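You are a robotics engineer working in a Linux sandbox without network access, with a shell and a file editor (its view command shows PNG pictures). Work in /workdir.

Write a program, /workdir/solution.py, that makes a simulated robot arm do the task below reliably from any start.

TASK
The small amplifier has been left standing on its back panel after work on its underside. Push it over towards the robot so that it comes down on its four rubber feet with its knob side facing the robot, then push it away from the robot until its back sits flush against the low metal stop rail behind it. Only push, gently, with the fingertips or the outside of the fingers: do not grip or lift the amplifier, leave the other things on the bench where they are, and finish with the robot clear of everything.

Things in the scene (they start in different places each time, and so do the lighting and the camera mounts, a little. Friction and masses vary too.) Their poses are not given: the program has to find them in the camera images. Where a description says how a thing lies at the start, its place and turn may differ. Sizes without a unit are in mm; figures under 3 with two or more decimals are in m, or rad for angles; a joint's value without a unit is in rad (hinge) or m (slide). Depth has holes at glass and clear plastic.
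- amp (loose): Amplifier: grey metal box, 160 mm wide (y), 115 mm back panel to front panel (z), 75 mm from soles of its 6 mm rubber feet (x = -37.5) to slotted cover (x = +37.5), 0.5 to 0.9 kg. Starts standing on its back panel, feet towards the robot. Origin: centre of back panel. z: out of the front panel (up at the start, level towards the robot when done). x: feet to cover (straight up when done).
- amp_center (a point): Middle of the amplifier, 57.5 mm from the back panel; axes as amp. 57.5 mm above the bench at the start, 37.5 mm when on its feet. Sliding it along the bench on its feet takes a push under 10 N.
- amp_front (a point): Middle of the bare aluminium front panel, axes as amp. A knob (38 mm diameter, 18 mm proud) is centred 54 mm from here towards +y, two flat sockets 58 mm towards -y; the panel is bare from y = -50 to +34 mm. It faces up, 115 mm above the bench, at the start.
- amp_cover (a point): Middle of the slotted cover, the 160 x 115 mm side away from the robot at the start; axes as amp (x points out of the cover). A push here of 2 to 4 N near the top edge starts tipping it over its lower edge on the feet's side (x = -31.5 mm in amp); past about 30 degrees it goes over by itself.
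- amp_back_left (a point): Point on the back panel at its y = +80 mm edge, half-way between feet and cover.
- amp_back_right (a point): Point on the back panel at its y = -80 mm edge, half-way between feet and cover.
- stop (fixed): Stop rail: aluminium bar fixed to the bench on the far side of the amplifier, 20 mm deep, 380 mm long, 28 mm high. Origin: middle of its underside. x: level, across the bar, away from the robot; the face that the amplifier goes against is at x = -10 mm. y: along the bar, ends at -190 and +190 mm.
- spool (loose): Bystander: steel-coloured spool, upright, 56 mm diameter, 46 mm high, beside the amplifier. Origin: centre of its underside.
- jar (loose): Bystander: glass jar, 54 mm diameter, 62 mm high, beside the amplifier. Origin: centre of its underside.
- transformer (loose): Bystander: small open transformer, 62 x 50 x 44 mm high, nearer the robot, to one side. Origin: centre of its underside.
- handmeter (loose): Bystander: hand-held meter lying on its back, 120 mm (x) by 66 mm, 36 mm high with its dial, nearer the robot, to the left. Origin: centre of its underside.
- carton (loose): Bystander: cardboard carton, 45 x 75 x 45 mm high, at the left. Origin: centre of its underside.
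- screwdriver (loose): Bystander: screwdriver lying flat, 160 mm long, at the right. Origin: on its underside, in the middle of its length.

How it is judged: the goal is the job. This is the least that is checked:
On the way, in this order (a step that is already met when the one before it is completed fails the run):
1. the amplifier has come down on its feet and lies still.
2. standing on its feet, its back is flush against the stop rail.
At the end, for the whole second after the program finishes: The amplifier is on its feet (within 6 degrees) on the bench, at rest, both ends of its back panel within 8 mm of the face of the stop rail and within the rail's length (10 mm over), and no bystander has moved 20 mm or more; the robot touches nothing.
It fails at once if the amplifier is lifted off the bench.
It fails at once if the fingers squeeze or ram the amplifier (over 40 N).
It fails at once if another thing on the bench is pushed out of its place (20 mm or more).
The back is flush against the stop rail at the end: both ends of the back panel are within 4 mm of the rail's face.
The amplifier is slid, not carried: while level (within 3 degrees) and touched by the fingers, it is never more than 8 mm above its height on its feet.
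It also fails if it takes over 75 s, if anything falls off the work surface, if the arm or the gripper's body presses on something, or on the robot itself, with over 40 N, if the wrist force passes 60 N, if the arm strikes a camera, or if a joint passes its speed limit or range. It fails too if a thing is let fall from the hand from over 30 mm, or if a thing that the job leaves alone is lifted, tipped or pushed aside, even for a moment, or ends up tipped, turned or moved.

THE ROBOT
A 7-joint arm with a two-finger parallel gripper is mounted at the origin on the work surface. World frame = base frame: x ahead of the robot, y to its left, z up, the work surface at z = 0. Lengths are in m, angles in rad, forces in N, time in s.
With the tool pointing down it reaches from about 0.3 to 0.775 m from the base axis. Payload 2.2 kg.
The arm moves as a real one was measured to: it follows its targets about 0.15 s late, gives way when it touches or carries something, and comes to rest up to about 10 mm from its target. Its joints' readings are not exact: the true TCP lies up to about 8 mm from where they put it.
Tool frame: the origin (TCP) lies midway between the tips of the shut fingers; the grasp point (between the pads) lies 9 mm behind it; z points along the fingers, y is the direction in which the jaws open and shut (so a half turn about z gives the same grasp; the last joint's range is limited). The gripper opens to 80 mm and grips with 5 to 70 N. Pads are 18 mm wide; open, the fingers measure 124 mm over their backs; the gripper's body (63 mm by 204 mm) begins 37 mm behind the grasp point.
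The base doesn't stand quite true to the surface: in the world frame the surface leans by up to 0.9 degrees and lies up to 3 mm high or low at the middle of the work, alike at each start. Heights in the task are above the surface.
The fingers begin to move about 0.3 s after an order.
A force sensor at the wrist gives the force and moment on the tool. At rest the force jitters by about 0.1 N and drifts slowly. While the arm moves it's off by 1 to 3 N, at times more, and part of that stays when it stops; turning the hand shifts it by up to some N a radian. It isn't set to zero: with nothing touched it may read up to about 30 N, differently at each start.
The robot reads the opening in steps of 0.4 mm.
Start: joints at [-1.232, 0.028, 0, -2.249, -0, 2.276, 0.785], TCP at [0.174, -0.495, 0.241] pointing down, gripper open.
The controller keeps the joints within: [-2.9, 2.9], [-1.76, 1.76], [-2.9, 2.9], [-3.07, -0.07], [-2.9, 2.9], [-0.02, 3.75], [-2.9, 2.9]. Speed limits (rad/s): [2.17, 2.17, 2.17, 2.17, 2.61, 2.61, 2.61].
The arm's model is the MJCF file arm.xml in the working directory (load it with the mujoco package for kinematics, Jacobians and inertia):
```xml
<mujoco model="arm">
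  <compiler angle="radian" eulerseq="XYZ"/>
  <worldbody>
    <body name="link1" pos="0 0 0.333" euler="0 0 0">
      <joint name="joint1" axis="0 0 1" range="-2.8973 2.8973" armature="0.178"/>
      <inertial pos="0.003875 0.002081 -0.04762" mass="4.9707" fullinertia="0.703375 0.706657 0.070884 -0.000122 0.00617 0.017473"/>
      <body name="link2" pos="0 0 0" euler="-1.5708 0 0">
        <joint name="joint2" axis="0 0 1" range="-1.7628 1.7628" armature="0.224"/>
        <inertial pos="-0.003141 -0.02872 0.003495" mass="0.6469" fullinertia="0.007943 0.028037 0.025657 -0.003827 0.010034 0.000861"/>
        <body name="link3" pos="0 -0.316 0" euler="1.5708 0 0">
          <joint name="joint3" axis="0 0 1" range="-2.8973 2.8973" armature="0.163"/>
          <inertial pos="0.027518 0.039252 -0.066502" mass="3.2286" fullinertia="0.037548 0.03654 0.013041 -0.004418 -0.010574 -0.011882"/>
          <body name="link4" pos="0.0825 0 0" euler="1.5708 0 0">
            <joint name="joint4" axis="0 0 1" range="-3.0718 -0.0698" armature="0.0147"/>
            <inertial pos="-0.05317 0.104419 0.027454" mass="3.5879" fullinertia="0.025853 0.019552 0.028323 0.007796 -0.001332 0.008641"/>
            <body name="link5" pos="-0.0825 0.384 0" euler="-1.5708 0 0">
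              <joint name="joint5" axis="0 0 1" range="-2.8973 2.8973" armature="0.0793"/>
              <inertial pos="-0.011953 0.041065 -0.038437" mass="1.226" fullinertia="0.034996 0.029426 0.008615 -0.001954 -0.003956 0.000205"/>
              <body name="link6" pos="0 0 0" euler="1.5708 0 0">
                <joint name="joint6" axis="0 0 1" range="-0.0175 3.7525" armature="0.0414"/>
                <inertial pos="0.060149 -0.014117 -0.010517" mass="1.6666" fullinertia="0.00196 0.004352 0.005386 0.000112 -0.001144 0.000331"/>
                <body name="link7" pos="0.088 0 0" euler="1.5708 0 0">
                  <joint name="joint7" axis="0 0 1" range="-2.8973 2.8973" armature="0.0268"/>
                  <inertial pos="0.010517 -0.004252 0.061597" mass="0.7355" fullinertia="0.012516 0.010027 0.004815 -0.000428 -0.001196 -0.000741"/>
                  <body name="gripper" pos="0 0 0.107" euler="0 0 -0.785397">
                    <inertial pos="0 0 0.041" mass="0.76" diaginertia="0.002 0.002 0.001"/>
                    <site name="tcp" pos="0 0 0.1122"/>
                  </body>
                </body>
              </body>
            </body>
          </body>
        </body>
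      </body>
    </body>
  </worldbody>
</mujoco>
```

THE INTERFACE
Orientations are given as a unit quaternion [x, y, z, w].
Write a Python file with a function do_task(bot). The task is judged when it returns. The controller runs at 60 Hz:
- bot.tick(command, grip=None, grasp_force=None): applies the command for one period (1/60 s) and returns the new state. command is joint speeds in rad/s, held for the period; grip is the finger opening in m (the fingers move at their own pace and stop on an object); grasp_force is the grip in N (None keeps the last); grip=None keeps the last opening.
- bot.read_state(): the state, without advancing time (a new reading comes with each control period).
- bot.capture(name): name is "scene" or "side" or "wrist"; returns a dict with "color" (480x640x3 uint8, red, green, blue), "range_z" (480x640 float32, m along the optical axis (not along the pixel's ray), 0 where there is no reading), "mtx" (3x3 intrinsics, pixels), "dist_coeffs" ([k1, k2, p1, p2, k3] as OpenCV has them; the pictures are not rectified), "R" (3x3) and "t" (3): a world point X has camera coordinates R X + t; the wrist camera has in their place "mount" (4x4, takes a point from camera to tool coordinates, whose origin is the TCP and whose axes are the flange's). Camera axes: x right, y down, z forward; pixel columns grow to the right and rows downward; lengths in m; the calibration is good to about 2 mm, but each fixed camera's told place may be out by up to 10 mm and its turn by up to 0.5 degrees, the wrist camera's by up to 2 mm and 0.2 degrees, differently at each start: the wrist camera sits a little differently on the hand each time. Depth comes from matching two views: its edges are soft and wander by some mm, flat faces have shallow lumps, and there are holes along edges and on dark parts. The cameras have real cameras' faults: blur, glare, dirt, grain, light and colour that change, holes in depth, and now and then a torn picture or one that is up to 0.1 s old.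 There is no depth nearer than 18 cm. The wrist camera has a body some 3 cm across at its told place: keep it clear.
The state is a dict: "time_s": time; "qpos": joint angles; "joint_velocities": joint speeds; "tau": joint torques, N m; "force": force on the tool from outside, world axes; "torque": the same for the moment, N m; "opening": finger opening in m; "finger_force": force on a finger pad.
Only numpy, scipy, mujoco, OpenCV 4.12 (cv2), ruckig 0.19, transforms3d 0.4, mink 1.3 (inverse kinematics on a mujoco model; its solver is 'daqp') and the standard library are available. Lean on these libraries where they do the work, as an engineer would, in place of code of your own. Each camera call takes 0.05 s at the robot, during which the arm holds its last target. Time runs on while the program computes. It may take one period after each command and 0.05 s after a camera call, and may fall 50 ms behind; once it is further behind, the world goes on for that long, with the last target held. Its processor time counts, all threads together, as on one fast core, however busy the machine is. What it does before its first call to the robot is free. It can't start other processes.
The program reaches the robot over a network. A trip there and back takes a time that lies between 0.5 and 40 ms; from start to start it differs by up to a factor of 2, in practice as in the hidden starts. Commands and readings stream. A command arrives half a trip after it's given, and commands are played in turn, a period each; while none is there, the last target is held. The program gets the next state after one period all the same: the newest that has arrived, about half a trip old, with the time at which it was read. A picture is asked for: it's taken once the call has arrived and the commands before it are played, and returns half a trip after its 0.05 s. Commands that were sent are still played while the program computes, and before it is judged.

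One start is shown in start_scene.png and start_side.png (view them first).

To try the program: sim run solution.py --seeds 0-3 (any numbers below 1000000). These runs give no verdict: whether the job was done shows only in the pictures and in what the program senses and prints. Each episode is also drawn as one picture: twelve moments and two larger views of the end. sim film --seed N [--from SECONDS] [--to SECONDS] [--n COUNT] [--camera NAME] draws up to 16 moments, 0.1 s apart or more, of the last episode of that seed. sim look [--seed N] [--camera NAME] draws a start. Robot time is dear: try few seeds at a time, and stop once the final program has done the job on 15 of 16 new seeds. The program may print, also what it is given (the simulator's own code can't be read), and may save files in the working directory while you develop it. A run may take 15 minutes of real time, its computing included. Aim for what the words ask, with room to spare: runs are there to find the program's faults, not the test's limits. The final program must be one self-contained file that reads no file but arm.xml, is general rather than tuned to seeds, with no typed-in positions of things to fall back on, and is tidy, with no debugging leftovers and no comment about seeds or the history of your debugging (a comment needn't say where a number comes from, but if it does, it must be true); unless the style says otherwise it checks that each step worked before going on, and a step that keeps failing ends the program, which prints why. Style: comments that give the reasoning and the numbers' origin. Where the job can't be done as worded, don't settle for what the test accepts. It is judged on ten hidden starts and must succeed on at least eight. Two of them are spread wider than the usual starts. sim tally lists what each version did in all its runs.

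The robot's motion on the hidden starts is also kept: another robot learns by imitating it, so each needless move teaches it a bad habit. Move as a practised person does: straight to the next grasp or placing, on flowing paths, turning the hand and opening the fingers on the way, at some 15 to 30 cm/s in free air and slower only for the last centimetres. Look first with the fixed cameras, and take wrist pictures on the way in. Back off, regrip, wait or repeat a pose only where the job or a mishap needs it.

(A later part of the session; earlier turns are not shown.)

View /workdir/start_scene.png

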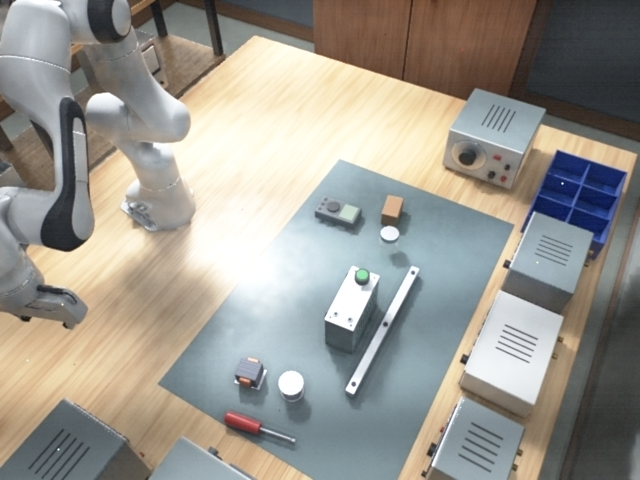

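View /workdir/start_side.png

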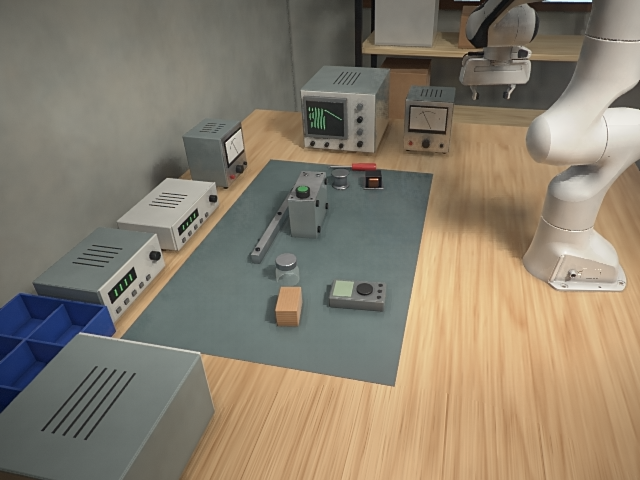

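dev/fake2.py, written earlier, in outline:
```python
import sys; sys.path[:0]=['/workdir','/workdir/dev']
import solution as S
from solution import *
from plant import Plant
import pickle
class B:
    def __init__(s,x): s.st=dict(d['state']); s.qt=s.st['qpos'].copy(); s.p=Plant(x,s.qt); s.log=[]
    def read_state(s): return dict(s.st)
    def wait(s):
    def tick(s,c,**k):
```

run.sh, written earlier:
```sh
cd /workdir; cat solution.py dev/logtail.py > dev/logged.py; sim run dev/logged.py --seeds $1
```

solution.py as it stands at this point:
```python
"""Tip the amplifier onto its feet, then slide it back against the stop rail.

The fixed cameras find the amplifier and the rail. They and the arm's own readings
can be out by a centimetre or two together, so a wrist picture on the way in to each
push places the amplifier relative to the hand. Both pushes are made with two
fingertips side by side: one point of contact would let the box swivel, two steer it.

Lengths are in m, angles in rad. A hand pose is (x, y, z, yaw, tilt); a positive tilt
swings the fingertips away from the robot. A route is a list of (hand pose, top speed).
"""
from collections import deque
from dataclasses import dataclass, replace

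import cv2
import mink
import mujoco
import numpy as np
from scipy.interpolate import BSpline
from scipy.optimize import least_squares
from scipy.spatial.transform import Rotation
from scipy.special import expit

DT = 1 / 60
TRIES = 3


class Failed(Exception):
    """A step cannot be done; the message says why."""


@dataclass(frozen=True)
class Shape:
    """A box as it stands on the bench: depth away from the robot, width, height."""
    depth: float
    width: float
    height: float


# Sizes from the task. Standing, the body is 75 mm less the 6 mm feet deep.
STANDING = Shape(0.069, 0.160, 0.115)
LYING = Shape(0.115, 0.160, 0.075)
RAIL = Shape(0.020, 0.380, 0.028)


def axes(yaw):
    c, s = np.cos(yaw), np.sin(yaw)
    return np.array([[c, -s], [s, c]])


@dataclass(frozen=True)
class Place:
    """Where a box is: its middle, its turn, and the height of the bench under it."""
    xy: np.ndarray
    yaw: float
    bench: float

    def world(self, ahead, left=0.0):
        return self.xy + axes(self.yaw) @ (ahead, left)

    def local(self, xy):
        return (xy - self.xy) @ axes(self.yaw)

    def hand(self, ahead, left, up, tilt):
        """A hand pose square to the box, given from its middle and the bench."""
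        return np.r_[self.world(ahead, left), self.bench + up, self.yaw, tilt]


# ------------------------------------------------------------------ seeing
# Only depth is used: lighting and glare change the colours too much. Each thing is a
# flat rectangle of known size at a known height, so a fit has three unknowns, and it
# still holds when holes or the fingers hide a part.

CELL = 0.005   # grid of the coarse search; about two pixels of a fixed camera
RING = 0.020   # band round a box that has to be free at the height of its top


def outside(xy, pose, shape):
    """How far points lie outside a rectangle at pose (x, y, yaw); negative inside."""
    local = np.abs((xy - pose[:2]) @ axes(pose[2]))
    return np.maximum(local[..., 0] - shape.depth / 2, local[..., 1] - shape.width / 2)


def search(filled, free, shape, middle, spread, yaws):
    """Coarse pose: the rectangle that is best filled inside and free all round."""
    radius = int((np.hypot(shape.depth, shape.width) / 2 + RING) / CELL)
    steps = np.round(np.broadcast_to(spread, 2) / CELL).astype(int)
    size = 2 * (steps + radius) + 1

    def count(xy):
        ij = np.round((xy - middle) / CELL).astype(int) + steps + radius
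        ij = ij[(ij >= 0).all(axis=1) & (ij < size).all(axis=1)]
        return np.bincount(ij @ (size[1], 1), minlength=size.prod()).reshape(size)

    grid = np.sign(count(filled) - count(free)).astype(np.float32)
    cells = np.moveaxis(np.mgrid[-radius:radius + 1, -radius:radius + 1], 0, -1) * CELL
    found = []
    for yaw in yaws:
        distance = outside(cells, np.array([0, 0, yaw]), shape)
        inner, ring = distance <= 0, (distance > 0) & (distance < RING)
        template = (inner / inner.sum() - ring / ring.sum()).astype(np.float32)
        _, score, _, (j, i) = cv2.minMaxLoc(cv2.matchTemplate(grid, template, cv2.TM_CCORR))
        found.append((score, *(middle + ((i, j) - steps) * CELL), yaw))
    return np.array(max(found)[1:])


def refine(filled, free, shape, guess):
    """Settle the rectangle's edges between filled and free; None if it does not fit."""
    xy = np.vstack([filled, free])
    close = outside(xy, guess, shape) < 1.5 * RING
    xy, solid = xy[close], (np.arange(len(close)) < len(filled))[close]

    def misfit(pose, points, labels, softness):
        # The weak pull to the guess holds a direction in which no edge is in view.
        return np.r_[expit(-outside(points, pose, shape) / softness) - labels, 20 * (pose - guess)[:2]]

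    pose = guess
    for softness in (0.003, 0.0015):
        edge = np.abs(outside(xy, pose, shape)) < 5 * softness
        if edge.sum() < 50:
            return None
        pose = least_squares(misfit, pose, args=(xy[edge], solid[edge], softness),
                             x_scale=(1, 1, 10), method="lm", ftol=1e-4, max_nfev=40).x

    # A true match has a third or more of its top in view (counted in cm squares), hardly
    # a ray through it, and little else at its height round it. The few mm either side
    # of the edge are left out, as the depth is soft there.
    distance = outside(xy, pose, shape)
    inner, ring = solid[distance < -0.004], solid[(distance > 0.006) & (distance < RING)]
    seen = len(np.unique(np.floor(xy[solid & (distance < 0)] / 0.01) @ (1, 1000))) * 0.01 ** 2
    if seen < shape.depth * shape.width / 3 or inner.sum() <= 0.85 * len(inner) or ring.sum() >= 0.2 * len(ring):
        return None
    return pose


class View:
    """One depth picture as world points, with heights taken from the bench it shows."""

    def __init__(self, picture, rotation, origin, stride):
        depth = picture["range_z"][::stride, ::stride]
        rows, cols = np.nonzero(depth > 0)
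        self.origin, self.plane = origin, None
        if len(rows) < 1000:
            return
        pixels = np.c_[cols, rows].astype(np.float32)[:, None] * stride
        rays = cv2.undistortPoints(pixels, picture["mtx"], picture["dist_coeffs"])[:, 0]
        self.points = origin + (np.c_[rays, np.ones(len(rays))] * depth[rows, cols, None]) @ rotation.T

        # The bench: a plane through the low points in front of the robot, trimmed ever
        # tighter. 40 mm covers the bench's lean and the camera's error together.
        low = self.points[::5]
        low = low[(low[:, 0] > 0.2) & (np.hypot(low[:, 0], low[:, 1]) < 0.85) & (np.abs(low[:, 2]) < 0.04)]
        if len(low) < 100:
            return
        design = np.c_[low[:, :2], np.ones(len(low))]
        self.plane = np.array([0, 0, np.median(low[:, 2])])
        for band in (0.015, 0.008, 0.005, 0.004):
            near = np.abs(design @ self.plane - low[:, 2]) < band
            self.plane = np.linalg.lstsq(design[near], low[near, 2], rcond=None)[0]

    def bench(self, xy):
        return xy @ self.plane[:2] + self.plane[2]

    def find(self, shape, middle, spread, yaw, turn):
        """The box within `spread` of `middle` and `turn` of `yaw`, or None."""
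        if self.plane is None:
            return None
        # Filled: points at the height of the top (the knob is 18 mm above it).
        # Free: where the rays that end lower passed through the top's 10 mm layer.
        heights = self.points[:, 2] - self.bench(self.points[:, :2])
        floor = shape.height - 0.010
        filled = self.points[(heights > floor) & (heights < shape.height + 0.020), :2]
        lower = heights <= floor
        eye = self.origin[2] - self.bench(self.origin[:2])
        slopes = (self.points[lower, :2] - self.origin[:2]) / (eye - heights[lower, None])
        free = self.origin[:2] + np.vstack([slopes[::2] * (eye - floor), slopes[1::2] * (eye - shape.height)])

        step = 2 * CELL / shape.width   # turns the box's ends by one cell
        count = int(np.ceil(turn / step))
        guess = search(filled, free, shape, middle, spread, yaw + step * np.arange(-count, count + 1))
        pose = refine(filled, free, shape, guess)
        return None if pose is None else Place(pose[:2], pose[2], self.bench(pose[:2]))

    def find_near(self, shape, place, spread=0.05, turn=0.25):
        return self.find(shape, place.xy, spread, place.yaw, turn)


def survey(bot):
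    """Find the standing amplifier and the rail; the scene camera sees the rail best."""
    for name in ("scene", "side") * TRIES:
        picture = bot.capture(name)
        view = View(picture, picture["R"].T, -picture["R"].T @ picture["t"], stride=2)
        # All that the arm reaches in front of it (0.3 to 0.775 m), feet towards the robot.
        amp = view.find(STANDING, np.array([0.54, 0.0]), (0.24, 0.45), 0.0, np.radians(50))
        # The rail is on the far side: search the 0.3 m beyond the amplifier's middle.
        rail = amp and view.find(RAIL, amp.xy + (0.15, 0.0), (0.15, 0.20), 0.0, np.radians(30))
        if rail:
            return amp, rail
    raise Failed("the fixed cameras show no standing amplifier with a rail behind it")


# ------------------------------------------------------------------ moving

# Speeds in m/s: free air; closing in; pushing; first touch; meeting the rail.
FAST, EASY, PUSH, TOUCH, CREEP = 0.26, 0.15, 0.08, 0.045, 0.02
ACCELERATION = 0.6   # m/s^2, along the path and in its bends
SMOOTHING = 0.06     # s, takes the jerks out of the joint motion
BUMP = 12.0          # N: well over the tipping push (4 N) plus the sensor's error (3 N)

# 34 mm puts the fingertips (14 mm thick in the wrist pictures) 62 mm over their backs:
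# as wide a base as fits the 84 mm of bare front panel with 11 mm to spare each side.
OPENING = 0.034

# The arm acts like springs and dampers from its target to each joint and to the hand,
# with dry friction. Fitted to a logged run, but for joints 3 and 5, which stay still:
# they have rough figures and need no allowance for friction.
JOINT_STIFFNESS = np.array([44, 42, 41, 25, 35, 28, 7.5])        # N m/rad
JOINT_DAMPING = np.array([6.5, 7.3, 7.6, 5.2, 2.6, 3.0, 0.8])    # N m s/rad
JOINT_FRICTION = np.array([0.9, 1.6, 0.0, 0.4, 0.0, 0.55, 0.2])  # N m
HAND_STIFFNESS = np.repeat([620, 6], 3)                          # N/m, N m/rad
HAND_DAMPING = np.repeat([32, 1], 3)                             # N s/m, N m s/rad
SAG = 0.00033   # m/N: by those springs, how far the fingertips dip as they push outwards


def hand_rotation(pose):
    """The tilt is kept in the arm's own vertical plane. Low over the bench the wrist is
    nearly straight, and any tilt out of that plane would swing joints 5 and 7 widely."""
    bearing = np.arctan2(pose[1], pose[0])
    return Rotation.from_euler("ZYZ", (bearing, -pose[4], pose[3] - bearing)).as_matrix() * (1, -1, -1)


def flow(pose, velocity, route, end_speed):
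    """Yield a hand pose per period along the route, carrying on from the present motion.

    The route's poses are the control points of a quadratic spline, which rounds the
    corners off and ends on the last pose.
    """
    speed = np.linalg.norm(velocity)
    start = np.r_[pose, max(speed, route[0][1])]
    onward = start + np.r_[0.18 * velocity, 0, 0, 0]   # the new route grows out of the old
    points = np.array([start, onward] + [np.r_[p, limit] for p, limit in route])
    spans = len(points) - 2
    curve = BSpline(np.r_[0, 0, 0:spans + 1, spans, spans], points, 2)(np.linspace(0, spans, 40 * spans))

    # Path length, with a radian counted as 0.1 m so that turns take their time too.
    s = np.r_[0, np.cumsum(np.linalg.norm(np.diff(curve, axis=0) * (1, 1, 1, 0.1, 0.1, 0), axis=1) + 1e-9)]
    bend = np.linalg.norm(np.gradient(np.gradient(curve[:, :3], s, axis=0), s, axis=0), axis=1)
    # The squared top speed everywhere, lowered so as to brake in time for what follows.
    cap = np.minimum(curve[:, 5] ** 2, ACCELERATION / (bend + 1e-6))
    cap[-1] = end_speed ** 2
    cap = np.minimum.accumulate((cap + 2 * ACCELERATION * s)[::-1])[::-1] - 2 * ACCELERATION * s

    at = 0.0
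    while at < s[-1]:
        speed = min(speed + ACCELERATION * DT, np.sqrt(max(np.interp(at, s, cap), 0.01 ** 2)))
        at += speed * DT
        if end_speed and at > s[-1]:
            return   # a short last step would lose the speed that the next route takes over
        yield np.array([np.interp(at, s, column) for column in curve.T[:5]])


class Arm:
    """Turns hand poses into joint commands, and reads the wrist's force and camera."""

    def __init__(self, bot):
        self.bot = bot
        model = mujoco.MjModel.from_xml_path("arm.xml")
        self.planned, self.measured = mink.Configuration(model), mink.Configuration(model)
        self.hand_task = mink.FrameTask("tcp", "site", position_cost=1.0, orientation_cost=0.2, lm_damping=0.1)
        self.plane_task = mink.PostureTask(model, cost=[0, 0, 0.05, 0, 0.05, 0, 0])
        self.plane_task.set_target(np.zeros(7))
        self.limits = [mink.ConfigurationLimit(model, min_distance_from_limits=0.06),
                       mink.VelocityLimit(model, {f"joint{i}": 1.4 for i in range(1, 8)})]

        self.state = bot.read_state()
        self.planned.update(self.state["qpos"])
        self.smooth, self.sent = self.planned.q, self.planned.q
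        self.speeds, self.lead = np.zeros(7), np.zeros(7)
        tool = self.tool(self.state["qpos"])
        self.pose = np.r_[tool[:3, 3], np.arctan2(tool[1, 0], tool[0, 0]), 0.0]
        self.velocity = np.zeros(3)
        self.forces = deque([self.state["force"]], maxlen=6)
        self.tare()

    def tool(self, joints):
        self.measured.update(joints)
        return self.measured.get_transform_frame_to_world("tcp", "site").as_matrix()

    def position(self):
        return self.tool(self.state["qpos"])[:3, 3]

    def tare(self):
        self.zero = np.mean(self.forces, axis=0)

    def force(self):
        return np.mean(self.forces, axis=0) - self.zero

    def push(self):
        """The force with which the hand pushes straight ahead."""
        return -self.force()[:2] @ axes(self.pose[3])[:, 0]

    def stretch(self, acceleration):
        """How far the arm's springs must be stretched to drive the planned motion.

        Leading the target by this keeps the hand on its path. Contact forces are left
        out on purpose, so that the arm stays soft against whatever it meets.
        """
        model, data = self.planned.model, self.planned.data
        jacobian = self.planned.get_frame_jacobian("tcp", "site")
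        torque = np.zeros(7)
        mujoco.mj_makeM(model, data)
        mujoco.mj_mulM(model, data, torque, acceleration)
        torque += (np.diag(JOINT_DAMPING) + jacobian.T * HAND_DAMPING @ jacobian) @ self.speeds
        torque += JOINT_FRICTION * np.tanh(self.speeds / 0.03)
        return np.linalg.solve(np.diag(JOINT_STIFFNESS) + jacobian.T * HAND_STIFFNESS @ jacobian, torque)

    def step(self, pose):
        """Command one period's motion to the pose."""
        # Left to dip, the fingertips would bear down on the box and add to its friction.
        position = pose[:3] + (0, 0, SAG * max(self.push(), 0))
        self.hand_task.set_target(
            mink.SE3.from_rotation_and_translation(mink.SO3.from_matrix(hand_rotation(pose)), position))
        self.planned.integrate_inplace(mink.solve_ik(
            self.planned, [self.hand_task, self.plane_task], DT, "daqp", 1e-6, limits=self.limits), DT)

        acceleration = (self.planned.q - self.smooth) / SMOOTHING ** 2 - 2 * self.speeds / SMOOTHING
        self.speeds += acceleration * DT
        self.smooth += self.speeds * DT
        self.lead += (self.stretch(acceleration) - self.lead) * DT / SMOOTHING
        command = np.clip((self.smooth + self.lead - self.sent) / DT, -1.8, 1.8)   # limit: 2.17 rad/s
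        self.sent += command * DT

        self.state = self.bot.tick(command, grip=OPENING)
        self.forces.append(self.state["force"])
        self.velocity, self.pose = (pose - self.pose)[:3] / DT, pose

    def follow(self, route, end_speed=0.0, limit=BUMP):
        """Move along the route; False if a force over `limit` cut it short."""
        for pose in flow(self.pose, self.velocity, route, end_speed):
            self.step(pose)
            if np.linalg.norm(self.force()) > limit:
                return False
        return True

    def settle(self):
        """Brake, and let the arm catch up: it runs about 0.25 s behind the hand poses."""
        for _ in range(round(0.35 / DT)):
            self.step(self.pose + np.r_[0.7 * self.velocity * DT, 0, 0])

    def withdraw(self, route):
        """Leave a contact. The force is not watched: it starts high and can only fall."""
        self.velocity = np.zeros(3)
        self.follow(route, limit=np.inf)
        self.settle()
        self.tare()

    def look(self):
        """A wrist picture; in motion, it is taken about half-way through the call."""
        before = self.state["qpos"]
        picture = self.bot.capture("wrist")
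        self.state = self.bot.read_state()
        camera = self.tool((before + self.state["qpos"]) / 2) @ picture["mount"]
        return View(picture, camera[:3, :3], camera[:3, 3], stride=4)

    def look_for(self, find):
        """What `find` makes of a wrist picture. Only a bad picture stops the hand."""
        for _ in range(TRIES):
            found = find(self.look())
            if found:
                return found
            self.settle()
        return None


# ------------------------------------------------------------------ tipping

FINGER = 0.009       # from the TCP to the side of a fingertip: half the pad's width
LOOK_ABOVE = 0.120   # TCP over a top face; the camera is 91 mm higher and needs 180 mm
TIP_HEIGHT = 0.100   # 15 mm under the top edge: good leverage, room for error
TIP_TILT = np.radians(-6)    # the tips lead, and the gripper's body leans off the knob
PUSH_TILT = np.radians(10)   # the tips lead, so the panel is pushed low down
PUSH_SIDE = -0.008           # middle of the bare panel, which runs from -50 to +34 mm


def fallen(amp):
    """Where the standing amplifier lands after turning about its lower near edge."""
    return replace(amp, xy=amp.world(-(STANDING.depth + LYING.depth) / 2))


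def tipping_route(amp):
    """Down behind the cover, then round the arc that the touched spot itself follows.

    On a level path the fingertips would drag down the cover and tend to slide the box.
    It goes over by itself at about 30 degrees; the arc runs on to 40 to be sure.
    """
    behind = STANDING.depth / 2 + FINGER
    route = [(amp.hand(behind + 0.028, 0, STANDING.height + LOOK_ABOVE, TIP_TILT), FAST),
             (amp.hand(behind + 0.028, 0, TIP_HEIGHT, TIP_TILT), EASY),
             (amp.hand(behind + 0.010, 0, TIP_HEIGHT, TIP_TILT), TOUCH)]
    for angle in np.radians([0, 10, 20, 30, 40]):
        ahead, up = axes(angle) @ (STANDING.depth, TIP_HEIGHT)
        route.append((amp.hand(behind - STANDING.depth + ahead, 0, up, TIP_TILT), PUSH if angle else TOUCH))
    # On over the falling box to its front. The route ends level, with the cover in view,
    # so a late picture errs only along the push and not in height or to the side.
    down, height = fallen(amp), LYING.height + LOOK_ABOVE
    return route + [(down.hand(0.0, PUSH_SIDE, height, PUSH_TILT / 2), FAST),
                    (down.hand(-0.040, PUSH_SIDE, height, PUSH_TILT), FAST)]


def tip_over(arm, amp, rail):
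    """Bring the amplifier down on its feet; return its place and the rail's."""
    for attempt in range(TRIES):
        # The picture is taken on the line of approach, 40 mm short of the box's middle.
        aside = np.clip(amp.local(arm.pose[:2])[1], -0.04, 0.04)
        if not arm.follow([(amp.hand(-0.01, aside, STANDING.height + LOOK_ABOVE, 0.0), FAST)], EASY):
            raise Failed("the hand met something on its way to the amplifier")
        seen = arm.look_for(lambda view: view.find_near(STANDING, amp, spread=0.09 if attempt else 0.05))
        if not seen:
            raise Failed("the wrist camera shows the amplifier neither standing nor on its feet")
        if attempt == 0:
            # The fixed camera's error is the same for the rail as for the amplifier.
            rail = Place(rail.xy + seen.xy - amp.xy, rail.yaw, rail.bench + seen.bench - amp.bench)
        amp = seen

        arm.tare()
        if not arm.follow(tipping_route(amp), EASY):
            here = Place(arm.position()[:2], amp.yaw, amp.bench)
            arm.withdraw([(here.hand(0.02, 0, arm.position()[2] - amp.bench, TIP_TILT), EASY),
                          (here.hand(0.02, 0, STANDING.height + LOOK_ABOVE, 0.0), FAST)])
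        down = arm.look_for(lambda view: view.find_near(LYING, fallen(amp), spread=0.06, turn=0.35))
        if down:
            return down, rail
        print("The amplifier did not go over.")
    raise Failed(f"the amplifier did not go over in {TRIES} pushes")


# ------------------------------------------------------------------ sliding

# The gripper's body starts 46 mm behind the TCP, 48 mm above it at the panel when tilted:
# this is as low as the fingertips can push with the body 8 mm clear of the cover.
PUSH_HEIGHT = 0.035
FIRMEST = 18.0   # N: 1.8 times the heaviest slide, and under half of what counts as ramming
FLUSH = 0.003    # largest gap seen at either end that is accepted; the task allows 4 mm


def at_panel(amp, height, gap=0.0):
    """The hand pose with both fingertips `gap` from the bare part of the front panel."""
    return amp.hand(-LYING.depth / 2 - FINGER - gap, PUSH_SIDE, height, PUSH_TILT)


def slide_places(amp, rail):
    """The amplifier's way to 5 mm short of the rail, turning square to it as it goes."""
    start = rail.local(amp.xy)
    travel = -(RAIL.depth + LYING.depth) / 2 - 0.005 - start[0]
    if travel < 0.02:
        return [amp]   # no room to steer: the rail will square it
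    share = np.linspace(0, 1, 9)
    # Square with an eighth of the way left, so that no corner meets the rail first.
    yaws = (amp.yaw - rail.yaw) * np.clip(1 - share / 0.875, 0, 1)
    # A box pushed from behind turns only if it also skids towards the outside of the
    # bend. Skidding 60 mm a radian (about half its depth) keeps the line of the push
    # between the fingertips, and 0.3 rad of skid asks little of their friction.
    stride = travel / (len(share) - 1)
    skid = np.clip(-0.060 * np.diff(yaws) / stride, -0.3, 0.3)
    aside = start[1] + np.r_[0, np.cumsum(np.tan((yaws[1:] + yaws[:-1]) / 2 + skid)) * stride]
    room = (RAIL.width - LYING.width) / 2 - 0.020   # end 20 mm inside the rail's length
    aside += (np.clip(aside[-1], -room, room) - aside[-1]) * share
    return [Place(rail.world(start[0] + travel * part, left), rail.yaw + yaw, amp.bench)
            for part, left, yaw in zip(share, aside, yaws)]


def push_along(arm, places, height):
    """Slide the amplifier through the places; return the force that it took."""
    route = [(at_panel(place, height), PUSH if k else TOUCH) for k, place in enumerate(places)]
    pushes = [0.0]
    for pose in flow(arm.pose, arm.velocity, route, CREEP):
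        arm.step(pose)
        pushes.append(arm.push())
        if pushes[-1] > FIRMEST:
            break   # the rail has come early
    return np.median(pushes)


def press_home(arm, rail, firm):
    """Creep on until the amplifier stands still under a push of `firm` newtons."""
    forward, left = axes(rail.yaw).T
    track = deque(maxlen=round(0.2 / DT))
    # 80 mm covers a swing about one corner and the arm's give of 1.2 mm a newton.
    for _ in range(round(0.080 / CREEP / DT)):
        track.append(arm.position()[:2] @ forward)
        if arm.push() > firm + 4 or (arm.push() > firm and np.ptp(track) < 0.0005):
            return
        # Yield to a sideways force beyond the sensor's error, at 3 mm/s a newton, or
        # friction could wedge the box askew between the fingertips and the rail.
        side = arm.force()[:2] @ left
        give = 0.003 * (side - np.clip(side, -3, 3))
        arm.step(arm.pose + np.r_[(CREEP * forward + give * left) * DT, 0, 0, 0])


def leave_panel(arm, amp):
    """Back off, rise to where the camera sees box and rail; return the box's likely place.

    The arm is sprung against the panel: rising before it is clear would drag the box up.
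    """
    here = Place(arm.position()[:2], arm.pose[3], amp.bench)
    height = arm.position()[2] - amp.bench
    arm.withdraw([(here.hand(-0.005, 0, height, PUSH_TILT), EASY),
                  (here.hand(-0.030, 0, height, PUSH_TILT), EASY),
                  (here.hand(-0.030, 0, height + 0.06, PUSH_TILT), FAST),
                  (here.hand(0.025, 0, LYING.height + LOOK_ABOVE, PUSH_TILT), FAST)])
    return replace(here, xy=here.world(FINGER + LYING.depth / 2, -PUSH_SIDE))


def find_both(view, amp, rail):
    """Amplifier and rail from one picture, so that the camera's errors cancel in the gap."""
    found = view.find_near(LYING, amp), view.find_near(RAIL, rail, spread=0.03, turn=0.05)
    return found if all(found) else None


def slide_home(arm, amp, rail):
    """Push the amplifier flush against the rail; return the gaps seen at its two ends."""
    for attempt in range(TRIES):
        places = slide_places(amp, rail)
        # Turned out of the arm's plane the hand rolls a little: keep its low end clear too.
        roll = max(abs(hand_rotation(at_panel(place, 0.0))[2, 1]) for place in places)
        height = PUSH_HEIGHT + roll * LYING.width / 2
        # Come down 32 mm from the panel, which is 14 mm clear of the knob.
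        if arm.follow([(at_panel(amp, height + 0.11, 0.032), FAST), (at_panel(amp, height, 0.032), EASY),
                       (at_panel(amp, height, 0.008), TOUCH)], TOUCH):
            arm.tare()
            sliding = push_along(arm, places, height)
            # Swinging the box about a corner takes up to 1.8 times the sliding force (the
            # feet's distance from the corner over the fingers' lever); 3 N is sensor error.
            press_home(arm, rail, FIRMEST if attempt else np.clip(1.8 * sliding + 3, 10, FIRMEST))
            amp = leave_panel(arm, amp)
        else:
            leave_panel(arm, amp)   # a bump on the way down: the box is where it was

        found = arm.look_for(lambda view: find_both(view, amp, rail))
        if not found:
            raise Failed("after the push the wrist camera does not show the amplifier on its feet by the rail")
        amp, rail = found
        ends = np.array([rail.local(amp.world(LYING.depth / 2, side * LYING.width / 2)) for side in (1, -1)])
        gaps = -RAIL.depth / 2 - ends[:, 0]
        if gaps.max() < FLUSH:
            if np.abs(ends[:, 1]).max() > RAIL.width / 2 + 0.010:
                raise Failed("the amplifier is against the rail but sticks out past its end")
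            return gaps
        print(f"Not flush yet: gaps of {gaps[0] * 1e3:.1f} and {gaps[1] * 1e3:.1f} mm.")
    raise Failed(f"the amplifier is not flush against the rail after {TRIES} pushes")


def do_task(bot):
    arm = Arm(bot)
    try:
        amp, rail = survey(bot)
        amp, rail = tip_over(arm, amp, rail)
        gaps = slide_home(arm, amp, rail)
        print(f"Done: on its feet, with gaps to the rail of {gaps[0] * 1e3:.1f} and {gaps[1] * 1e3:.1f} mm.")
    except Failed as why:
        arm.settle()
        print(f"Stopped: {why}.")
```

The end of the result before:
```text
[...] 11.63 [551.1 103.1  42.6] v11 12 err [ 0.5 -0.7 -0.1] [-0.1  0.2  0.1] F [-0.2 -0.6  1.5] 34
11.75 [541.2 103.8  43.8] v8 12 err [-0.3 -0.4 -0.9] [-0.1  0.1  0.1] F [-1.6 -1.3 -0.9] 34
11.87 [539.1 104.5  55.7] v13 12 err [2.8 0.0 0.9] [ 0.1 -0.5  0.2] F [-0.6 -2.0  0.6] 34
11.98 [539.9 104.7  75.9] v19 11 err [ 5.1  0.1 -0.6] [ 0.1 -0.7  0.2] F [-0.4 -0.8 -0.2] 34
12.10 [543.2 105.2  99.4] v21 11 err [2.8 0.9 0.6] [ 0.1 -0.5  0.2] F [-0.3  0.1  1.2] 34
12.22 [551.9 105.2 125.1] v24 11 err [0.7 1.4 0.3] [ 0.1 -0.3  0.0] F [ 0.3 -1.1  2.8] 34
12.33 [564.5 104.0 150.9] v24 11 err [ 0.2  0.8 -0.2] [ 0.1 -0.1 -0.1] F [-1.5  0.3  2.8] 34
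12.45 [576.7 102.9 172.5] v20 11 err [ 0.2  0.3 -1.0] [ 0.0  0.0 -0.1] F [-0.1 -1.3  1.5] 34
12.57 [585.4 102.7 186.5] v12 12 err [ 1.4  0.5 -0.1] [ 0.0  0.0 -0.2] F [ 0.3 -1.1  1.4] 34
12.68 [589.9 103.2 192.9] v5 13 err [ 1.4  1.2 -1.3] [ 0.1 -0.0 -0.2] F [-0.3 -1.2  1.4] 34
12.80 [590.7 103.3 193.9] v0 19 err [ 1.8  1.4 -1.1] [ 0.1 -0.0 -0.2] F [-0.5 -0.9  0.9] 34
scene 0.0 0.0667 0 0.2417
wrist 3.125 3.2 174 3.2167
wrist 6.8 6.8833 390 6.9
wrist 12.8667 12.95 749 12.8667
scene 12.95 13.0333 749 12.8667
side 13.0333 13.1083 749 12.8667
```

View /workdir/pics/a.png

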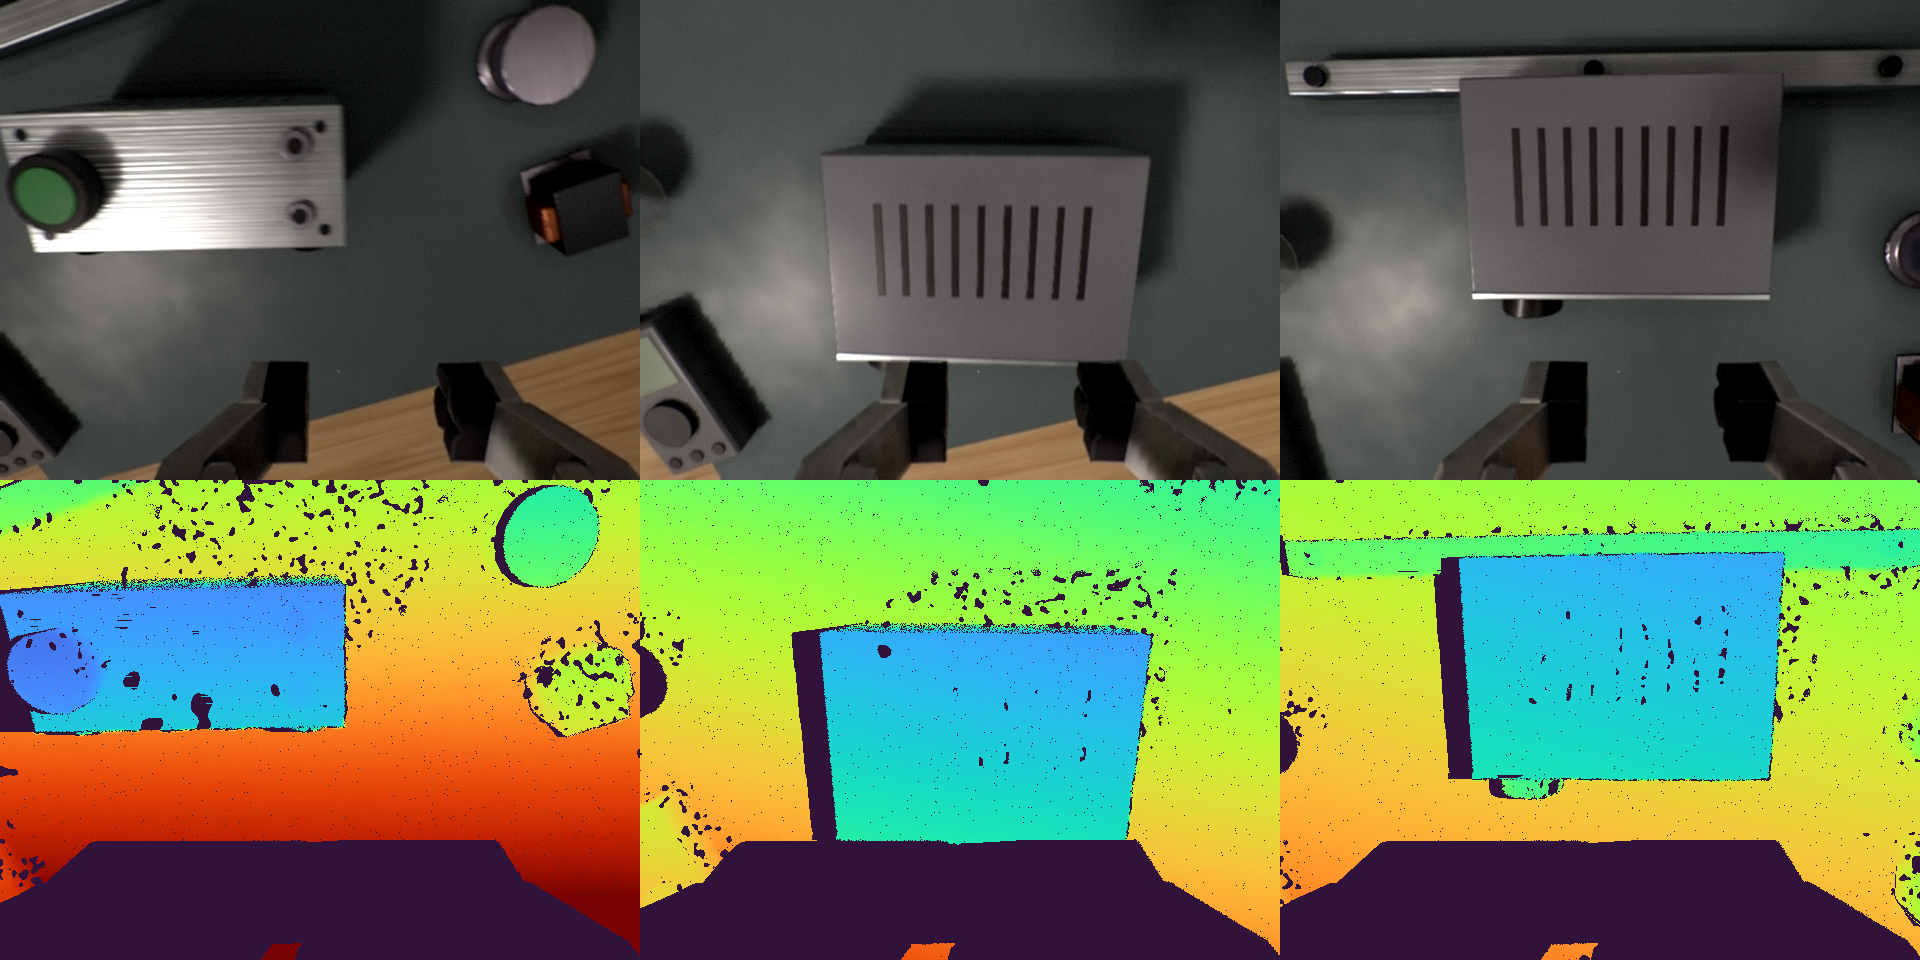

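```bash
cd /workdir; python - <<'E'
s=open('solution.py').read()
def rep(a,b):
    global s
    assert s.count(a)==1,a
    s=s.replace(a,b)
rep('''        # The rail is on the far side: search the 0.3 m beyond the amplifier's middle.
        rail = amp and view.find(RAIL, amp.xy + (0.15, 0.0), (0.15, 0.20), 0.0, np.radians(30))
        if rail:
            return amp, rail
''','''        # The rail is on the far side: search the 0.24 m beyond the amplifier's middle.
        rail = amp and view.find(RAIL, amp.xy + (0.12, 0.0), (0.12, 0.18), 0.0, np.radians(30))
        if rail:
            # The bench is nearer to z = 0 (some mm) than a fixed camera can tell (over 10).
            return replace(amp, bench=0.0), rail
''')
rep('''rail = Place(rail.xy + seen.xy - amp.xy, rail.yaw, rail.bench + seen.bench - amp.bench)''','''rail = replace(rail, xy=rail.xy + seen.xy - amp.xy)''')
rep('LOOK_ABOVE = 0.120','LOOK_ABOVE = 0.125')
open('solution.py','w').write(s)
E
cat > dev/t2.py <<'E'
import sys; sys.path.insert(0,'/workdir')
from solution import *
import pickle,glob
class B:
    def __init__(s,p): s.p=p
    def capture(s,n): return s.p
for f in sorted(glob.glob('data/cap_*.pkl')):
    d=pickle.load(open(f,'rb'))
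    for n,k in(('scene',0),('side',0),('side',1)):
        try: a,r=survey(B(d[n][k])); print(f[9:15],n,(a.xy*1e3).round(),round(np.degrees(a.yaw),1),(r.xy*1e3).round(),round(np.degrees(r.yaw),1))
        except Failed as e: print(f,n,e)
E
python dev/t2.py
cat > dev/fake3.py <<'E'
from fake2 import *
class B2(B):
    def __init__(s,x): super().__init__(x); s.q=[]
    def tick(s,c,**k): r=super().tick(c); s.q.append(r['qpos']); return r
for x,y,a,ra in((.607,0,-21,-6),(.54,.15,-30,-5),(.54,-.15,30,5),(.53,0,0,0),(.67,.15,-30,0),(.69,.15,0,0),(.69,-.15,-10,0),(.71,0,0,0),(.70,0.2,10,0)):
    b=B2(X); arm=b.arm=Arm(b); amp=Place(np.array([x,y]),np.radians(a),0); rail=Place(np.array([x+.11,y]),np.radians(ra),0); down=fallen(amp)
    arm.follow([(amp.hand(-0.01,-0.04,0.24,0),FAST)],EASY); b.wait()
    arm.follow(tipping_route(amp),EASY); b.wait(); pl=slide_places(down,rail); h=.04
    arm.follow([(at_panel(down, h + 0.11, 0.032), FAST), (at_panel(down, h, 0.032), EASY),(at_panel(down, h, 0.008), TOUCH)], TOUCH); push_along(arm,pl,h); leave_panel(arm,down)
    P=np.array([l[0][:3,3] for l in b.log]); R=np.array([l[1] for l in b.log]); Q=np.array(b.q)
    dev=np.linalg.norm(P[:,None]-R[None,:,:3],axis=2).min(1)*1e3; low=P[:,2]<0.14
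    print(x,y,a,f'dev {dev.max():.1f} low {dev[low].max():.1f} qd {abs(np.diff(Q,axis=0))[abs(np.diff(Q,axis=0)).max(1)<.045].max()*60:.2f} q4 {Q[:,3].min():.2f} {Q[:,3].max():.2f} q6 {Q[:,5].max():.2f} q7 {Q[:,6].min():.2f} {Q[:,6].max():.2f} drift {(pl[-1].xy-amp.xy)[1]*1e3:.0f}')
E
cd dev; ln -sf ../data data; cd ..; PYTHONPATH=dev python dev/fake3.py
```

```text
438014 scene [635. -71.] -17.2 [725. -66.] -5.5
438014 side [643. -68.] -16.8 [733. -64.] -5.4
438014 side [642. -66.] -17.2 [734. -62.] -5.3
448537 scene [601.   8.] 3.1 [678. -37.] -7.2
448537 side [601.  12.] 0.6 [679. -34.] -6.9
448537 side [603.  12.] 0.4 [679. -36.] -6.5
449921 scene [588.   6.] -9.9 [695.  19.] 1.6
449921 side [587.  15.] -9.7 [694.  23.] 0.6
449921 side [587.  15.] -10.0 [695.  25.] 0.7
455512 scene [607.   5.] -21.3 [694. -21.] -6.0
455512 side [621.  10.] -18.9 [709. -15.] -4.5
455512 side [622.  11.] -17.0 [709. -18.] -4.8
457748 scene [621. -52.] 2.3 [719. -33.] 6.3
457748 side [614. -54.] 4.4 [714. -37.] 5.8
457748 side [614. -53.] 5.2 [713. -37.] 5.4
459844 scene [576. 109.] -16.7 [690. 122.] -2.8
459844 side [581. 120.] -18.8 [692. 127.] -3.1
459844 side [582. 120.] -19.1 [692. 125.] -2.7
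Traceback (most recent call last):
  File "/workdir/dev/fake3.py", line 1, in <module>
    from fake2 import *
  File "/workdir/dev/fake2.py", line 2, in <module>
    import solution as S
  File "/workdir/solution.py", line 14, in <module>
    import cv2
ModuleNotFoundError: No module named 'cv2'
```

```bash
cd /workdir; python dev/fake3.py
```

```text
0.607 0 -21 dev 5.1 low 2.6 qd 1.01 q4 -2.75 -1.56 q6 3.15 q7 0.79 1.29 drift -11
0.54 0.15 -30 dev 4.2 low 2.3 qd 0.80 q4 -2.72 -1.85 q6 3.15 q7 0.79 1.88 drift -18
0.54 -0.15 30 dev 3.1 low 2.3 qd 0.75 q4 -2.67 -1.85 q6 3.12 q7 -0.32 0.79 drift 18
0.53 0 0 dev 5.1 low 2.7 qd 1.12 q4 -3.02 -1.90 q6 3.31 q7 0.71 0.79 drift 0
0.67 0.15 -30 dev 4.8 low 2.3 qd 1.22 q4 -2.53 -1.12 q6 2.95 q7 0.79 1.75 drift -21
0.69 0.15 0 dev 5.9 low 2.4 qd 1.42 q4 -2.49 -0.68 q6 3.00 q7 0.79 1.06 drift 0
0.69 -0.15 -10 dev 5.8 low 2.5 qd 1.42 q4 -2.47 -0.64 q6 3.00 q7 0.53 0.81 drift -5
0.71 0 0 dev 52.6 low 47.5 qd 2.57 q4 -2.37 -0.11 q6 2.29 q7 0.73 0.85 drift 0
0.7 0.2 10 dev 56.7 low 48.3 qd 2.61 q4 -2.51 -0.11 q6 2.31 q7 0.79 1.08 drift 5
```

```bash
cd /workdir; python - <<'E'
s=open('solution.py').read()
def rep(a,b):
    global s
    assert s.count(a)==1,a
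    s=s.replace(a,b)
rep('''        self.planned, self.measured =''','''        model.jnt_range[3, 1] = -0.6   # the elbow is straight at -0.47, and must not flip
        self.planned, self.measured =''')
rep('''    route = [(amp.hand(behind + 0.028, 0, STANDING.height + LOOK_ABOVE, TIP_TILT), FAST),
             (amp.hand(behind + 0.028, 0, TIP_HEIGHT, TIP_TILT), EASY),
             (amp.hand(behind + 0.010, 0, TIP_HEIGHT, TIP_TILT), TOUCH)]''','''    # The tilt costs reach, so it is given up towards the arm's limit of 0.775 m.
    tilt = np.interp(np.linalg.norm(amp.world(behind + 0.028)), (0.72, 0.775), (TIP_TILT, 0.0))
    route = [(amp.hand(behind + 0.028, 0, STANDING.height + LOOK_ABOVE, tilt), FAST),
             (amp.hand(behind + 0.028, 0, TIP_HEIGHT, tilt), EASY),
             (amp.hand(behind + 0.010, 0, TIP_HEIGHT, tilt), TOUCH)]''')
rep('up, TIP_TILT), PUSH if','up, tilt), PUSH if')
rep('''arm.position()[2] - amp.bench, TIP_TILT), EASY)''','''arm.position()[2] - amp.bench, arm.pose[4]), EASY)''')
open('solution.py','w').write(s)
E
python dev/fake3.py
cat > dev/inj1.py <<'E'

# fault injection: first tip misses, first slide stops 25 mm short
_tr=tipping_route; _n=[0,0,0]
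def tipping_route(amp):
    _n[0]+=1; r=_tr(amp)
    if _n[0]==1:
        r=r[:5]+[(r[1][0],EASY),(r[0][0],FAST)]+[(p+(0,0,.02,0,0),v) for p,v in r[-2:]]
    return r
_sp=slide_places
def slide_places(amp, rail):
    _n[1]+=1; p=_sp(amp,rail); return p[:-2] if _n[1]==1 else p
_p2=press_home
def press_home(arm, rail, firm):
    _n[2]+=1
    if _n[2]>1: _p2(arm,rail,firm)
E
cat > dev/inj2.py <<'E'

# fault injection: no steering, the rail has to square the box
def slide_places(amp, rail):
    d=-max(rail.local(amp.world(0.0575,y))[0] for y in(.08,-.08))-0.015
    return [replace(amp,xy=amp.world(d*k/8)) for k in range(9)]
E
cat solution.py dev/logtail.py dev/inj1.py > dev/l1.py; sim run dev/l1.py --seeds 0;  cat solution.py dev/logtail.py dev/inj2.py > dev/l2.py; sim run dev/l2.py --seeds 2
```

```text
0.607 0 -21 dev 5.1 low 2.6 qd 1.01 q4 -2.75 -1.56 q6 3.15 q7 0.79 1.29 drift -11
0.54 0.15 -30 dev 4.2 low 2.3 qd 0.80 q4 -2.72 -1.85 q6 3.15 q7 0.79 1.88 drift -18
0.54 -0.15 30 dev 3.1 low 2.3 qd 0.75 q4 -2.67 -1.85 q6 3.12 q7 -0.32 0.79 drift 18
0.53 0 0 dev 5.1 low 2.7 qd 1.12 q4 -3.02 -1.90 q6 3.31 q7 0.71 0.79 drift 0
0.67 0.15 -30 dev 4.8 low 2.3 qd 1.08 q4 -2.53 -1.20 q6 2.95 q7 0.79 1.75 drift -21
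0.69 0.15 0 dev 6.2 low 2.1 qd 1.19 q4 -2.49 -1.02 q6 3.00 q7 0.79 1.06 drift 0
0.69 -0.15 -10 dev 5.9 low 2.4 qd 1.10 q4 -2.47 -1.00 q6 3.00 q7 0.53 0.81 drift -5
0.71 0 0 dev 6.0 low 2.5 qd 1.16 q4 -2.46 -0.96 q6 3.00 q7 0.73 0.85 drift 0
0.7 0.2 10 dev 6.0 low 2.4 qd 1.39 q4 -2.51 -0.69 q6 2.97 q7 0.79 1.09 drift 5
seed 0: ran (24.21 s, 0.23 s of it while the program computed)
  peaks (forces smoothed over 0.04 s; joint_speed as a share of its limit): {'wrist_N': 21.29, 'joint_speed': 0.66}
  printed:
      find 0.115 [600.9   8.3] 3.1 z2.9 0.027s
      find 0.028 [678.4 -37.4] -7.2 z1.0 0.164s
      find 0.115 [614.5   3.7] 2.3 z0.7 0.024s
      find 0.075 None 0.040s
      find 0.075 None 0.048s
      find 0.075 None 0.032s
    The amplifier did not go over.
      find 0.115 [616.2   2.4] 1.9 z1.7 0.032s
      find 0.075 [513.6   0.8] 1.9 z2.3 0.032s
      find 0.075 [592.    6.7] -5.2 z1.9 0.024s
      find 0.028 [691.5 -41.3] -5.9 z2.5 0.024s
    Not flush yet: gaps of 37.4 and 35.4 mm.
      press 18.86-20.66 firm 18.0 F0 [-3.2  1.5 -0.3] F1 [-17.9   2.8   2.6] tcp [-133.4   32.5] z 37.4
      find 0.075 [629.6   4.2] -5.4 z1.5 0.028s
      find 0.028 [693.1 -42.6] -5.9 z2.0 0.024s
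    Done: on its feet, with gaps to the rail of 1.2 and -0.2 mm.
    T 22.65
    log 448537
seed 0 drawn, picture: /workdir/pics/film_12_0.png
1 run
seed 2: ran (25.15 s, 0.25 s of it while the program computed)
  peaks (forces smoothed over 0.04 s; joint_speed as a share of its limit): {'wrist_N': 22.18, 'joint_speed': 0.51}
  printed:
      find 0.115 [607.    5.3] -21.3 z-0.0 0.040s
      find 0.028 [694.4 -20.6] -6.0 z-1.2 0.208s
      find 0.115 [615.   -4.2] -20.4 z-1.0 0.024s
      find 0.075 [522.7  32.2] -20.0 z-0.2 0.040s
      press 9.39-10.71 firm 10.1 F0 [-3.4  2.5  0.9] F1 [-10.3   1.5   1.7] tcp [-152.9   30.2] z 38.7
      find 0.075 [620.5   0.9] -19.9 z-0.0 0.024s
      find 0.028 [703.7 -30.1] -5.1 z0.6 0.020s
    Not flush yet: gaps of -0.4 and 40.5 mm.
      press 14.20-15.95 firm 18.0 F0 [0.9 0.2 1.4] F1 [-19.4  -0.3   3.3] tcp [-152.6   33.3] z 39.4
      find 0.075 [620.7   0.7] -19.4 z-0.1 0.028s
      find 0.028 [703.8 -30.1] -5.1 z0.5 0.024s
    Not flush yet: gaps of 0.0 and 39.4 mm.
      press 19.51-21.23 firm 18.0 F0 [ 0.3 -0.1  0.3] F1 [-19.4  -0.8   2.7] tcp [-152.3   32.3] z 39.1
      find 0.075 [ 6.211e+02 -1.000e-01] -19.0 z0.0 0.028s
      find 0.028 [703.8 -30.4] -5.1 z0.6 0.020s
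    Not flush yet: gaps of -0.1 and 38.5 mm.
    Stopped: the amplifier is not flush against the rail after 3 pushes.
    T 23.575
    log 455512
seed 2 drawn, picture: /workdir/pics/film_13_2.png
1 run
```

```bash
cd /workdir; python - <<'E'
s=open('solution.py').read()
a=s.index("    travel = -(RAIL.depth"); b=s.index("    room = (RAIL.width")
s=s[:a]+'''    travel = max(-(RAIL.depth + LYING.depth) / 2 - 0.005 - start[0], 0.001)
    share = np.linspace(0, 1, 9)
    # Square with an eighth of the way left, so that no corner meets the rail first.
    yaws = (amp.yaw - rail.yaw) * np.clip(1 - share / 0.875, 0, 1)
    # The box turns about its back, so its middle goes where it heads and also skids
    # outwards by half its depth per radian. That keeps the line of the push between the
    # fingertips; and if a corner is on the rail already, it is the swing about that corner.
    aside = (start[1] + cumulative_trapezoid(np.tan(yaws), travel * share, initial=0)
             + LYING.depth / 2 * (yaws[0] - yaws))
'''+s[b:]
s=s.replace('from scipy.interpolate','from scipy.integrate import cumulative_trapezoid\nfrom scipy.interpolate')
open('solution.py','w').write(s)
E
cat > dev/inj2.py <<'E'

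# fault injection: no steering on the first slide
_sp=slide_places; _n=[0]
def slide_places(amp, rail):
    _n[0]+=1
    if _n[0]>1: return _sp(amp,rail)
    d=-max(rail.local(amp.world(0.0575,y))[0] for y in(.08,-.08))-0.015
    return [replace(amp,xy=amp.world(d*k/8)) for k in range(9)]
E
cat solution.py dev/logtail.py dev/inj2.py > dev/l2.py; sim run dev/l2.py --seeds 2; bash dev/run.sh 10-13
```

```text
seed 2: ran (19.97 s, 0.25 s of it while the program computed)
  peaks (forces smoothed over 0.04 s; joint_speed as a share of its limit): {'wrist_N': 21.1, 'joint_speed': 0.51}
  printed:
      find 0.115 [607.    5.3] -21.3 z-0.0 0.038s
      find 0.028 [694.4 -20.6] -6.0 z-1.2 0.168s
      find 0.115 [615.   -4.2] -20.4 z-1.0 0.031s
      find 0.075 [522.7  32.2] -20.0 z-0.2 0.032s
      press 9.39-10.71 firm 10.1 F0 [-3.4  2.5  0.9] F1 [-10.3   1.5   1.7] tcp [-152.9   30.2] z 38.7
      find 0.075 [620.5   0.9] -19.9 z-0.0 0.028s
      find 0.028 [703.7 -30.1] -5.1 z0.6 0.020s
    Not flush yet: gaps of -0.4 and 40.5 mm.
      press 14.72-16.42 firm 18.0 F0 [-1.7  3.1  1.1] F1 [-18.4  -1.    3.3] tcp [-134.4   -1.9] z 39.8
      find 0.075 [637.1 -12.4] -5.4 z-0.4 0.036s
      find 0.028 [703.8 -30. ] -4.9 z0.0 0.032s
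    Done: on its feet, with gaps to the rail of -0.1 and 1.1 mm.
    T 18.3917
    log 455512
seed 2 drawn, picture: /workdir/pics/film_14_2.png
1 run
seed 10: ran (13.92 s, 0.14 s of it while the program computed)
  peaks (forces smoothed over 0.04 s; joint_speed as a share of its limit): {'wrist_N': 14.6, 'joint_speed': 0.42}
  printed:
      find 0.115 [ 565.9 -151.8] 8.2 z0.0 0.031s
      find 0.028 [ 661.6 -127.1] -5.1 z-0.3 0.159s
      find 0.115 [ 564.5 -163.7] 7.4 z-1.5 0.027s
      find 0.075 [ 464.9 -174.3] 7.8 z-0.7 0.036s
      press 9.17-10.47 firm 10.0 F0 [-3.   1.5  0.3] F1 [-11.4  -0.8   0.6] tcp [-132.5  -37.8] z 39.7
      find 0.075 [ 592.  -161.1] -4.2 z-0.7 0.029s
      find 0.028 [ 661.5 -136.3] -4.1 z-0.9 0.020s
    Done: on its feet, with gaps to the rail of -0.1 and 0.1 mm.
    T 12.3833
    log 487849
seed 11: ran (14.4 s, 0.22 s of it while the program computed)
  peaks (forces smoothed over 0.04 s; joint_speed as a share of its limit): {'wrist_N': 13.4, 'joint_speed': 0.47}
  printed:
      find 0.115 [519.1  84.1] -20.4 z-3.9 0.026s
      find 0.028 [619.  33.] -5.5 z-5.4 0.155s
      find 0.115 [536.   89.2] -18.4 z0.7 0.028s
      find 0.075 [439.9 123.2] -18.2 z2.7 0.038s
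      press 9.97-11.01 firm 10.2 F0 [-4.4  0.6  0.7] F1 [-10.5   0.5   6. ] tcp [-133.3   33.8] z 43.8
      find 0.075 [574.7  87.6] -5.6 z1.3 0.024s
      find 0.028 [638.4  40.2] -5.7 z1.9 0.020s
    Done: on its feet, with gaps to the rail of 0.8 and 0.4 mm.
    T 12.875
    log 425558
seed 12: ran (14.13 s, 0.17 s of it while the program computed)
  peaks (forces smoothed over 0.04 s; joint_speed as a share of its limit): {'wrist_N': 14.4, 'joint_speed': 0.45}
  printed:
      find 0.115 [536.5  74.6] -16.5 z-10.5 0.033s
      find 0.028 [636.2  91.2] -4.4 z-10.8 0.166s
      find 0.115 [539.3  74.1] -17.2 z1.6 0.024s
      find 0.075 [442.  107.3] -16.9 z2.6 0.052s
      press 9.88-10.71 firm 10.0 F0 [-2.9  0.   0.8] F1 [-10.5  -1.3   6.7] tcp [-136.2  -30.2] z 43.2
      find 0.075 [570.9  75.3] -3.6 z2.6 0.027s
      find 0.028 [640.4  94.8] -3.8 z2.9 0.024s
    Done: on its feet, with gaps to the rail of 0.8 and 0.3 mm.
    T 12.5833
    log 454054
seed 13: ran (14.63 s, 0.16 s of it while the program computed)
  peaks (forces smoothed over 0.04 s; joint_speed as a share of its limit): {'wrist_N': 14.32, 'joint_speed': 0.43}
  printed:
      find 0.115 [522.4 158.9] -21.0 z-6.5 0.032s
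      find 0.028 [628.  115.8] -3.2 z-7.3 0.156s
      find 0.115 [531.5 155.6] -19.9 z1.5 0.032s
      find 0.075 [437.  193.1] -19.5 z2.5 0.036s
      press 10.36-11.26 firm 10.0 F0 [-4.3 -0.3  1.1] F1 [-10.2  -1.4   6.1] tcp [-135.6   29. ] z 45.1
      find 0.075 [572.9 154.8] -2.7 z2.2 0.034s
      find 0.028 [639.6 113.7] -2.6 z2.9 0.022s
    Done: on its feet, with gaps to the rail of 0.8 and 1.1 mm.
    T 13.1333
    log 438818
seed 10 drawn, picture: /workdir/pics/film_18_10.png
seed 11 drawn, picture: /workdir/pics/film_18_11.png
seed 12 drawn, picture: /workdir/pics/film_18_12.png
seed 13 drawn, picture: /workdir/pics/film_18_13.png
4 run
```

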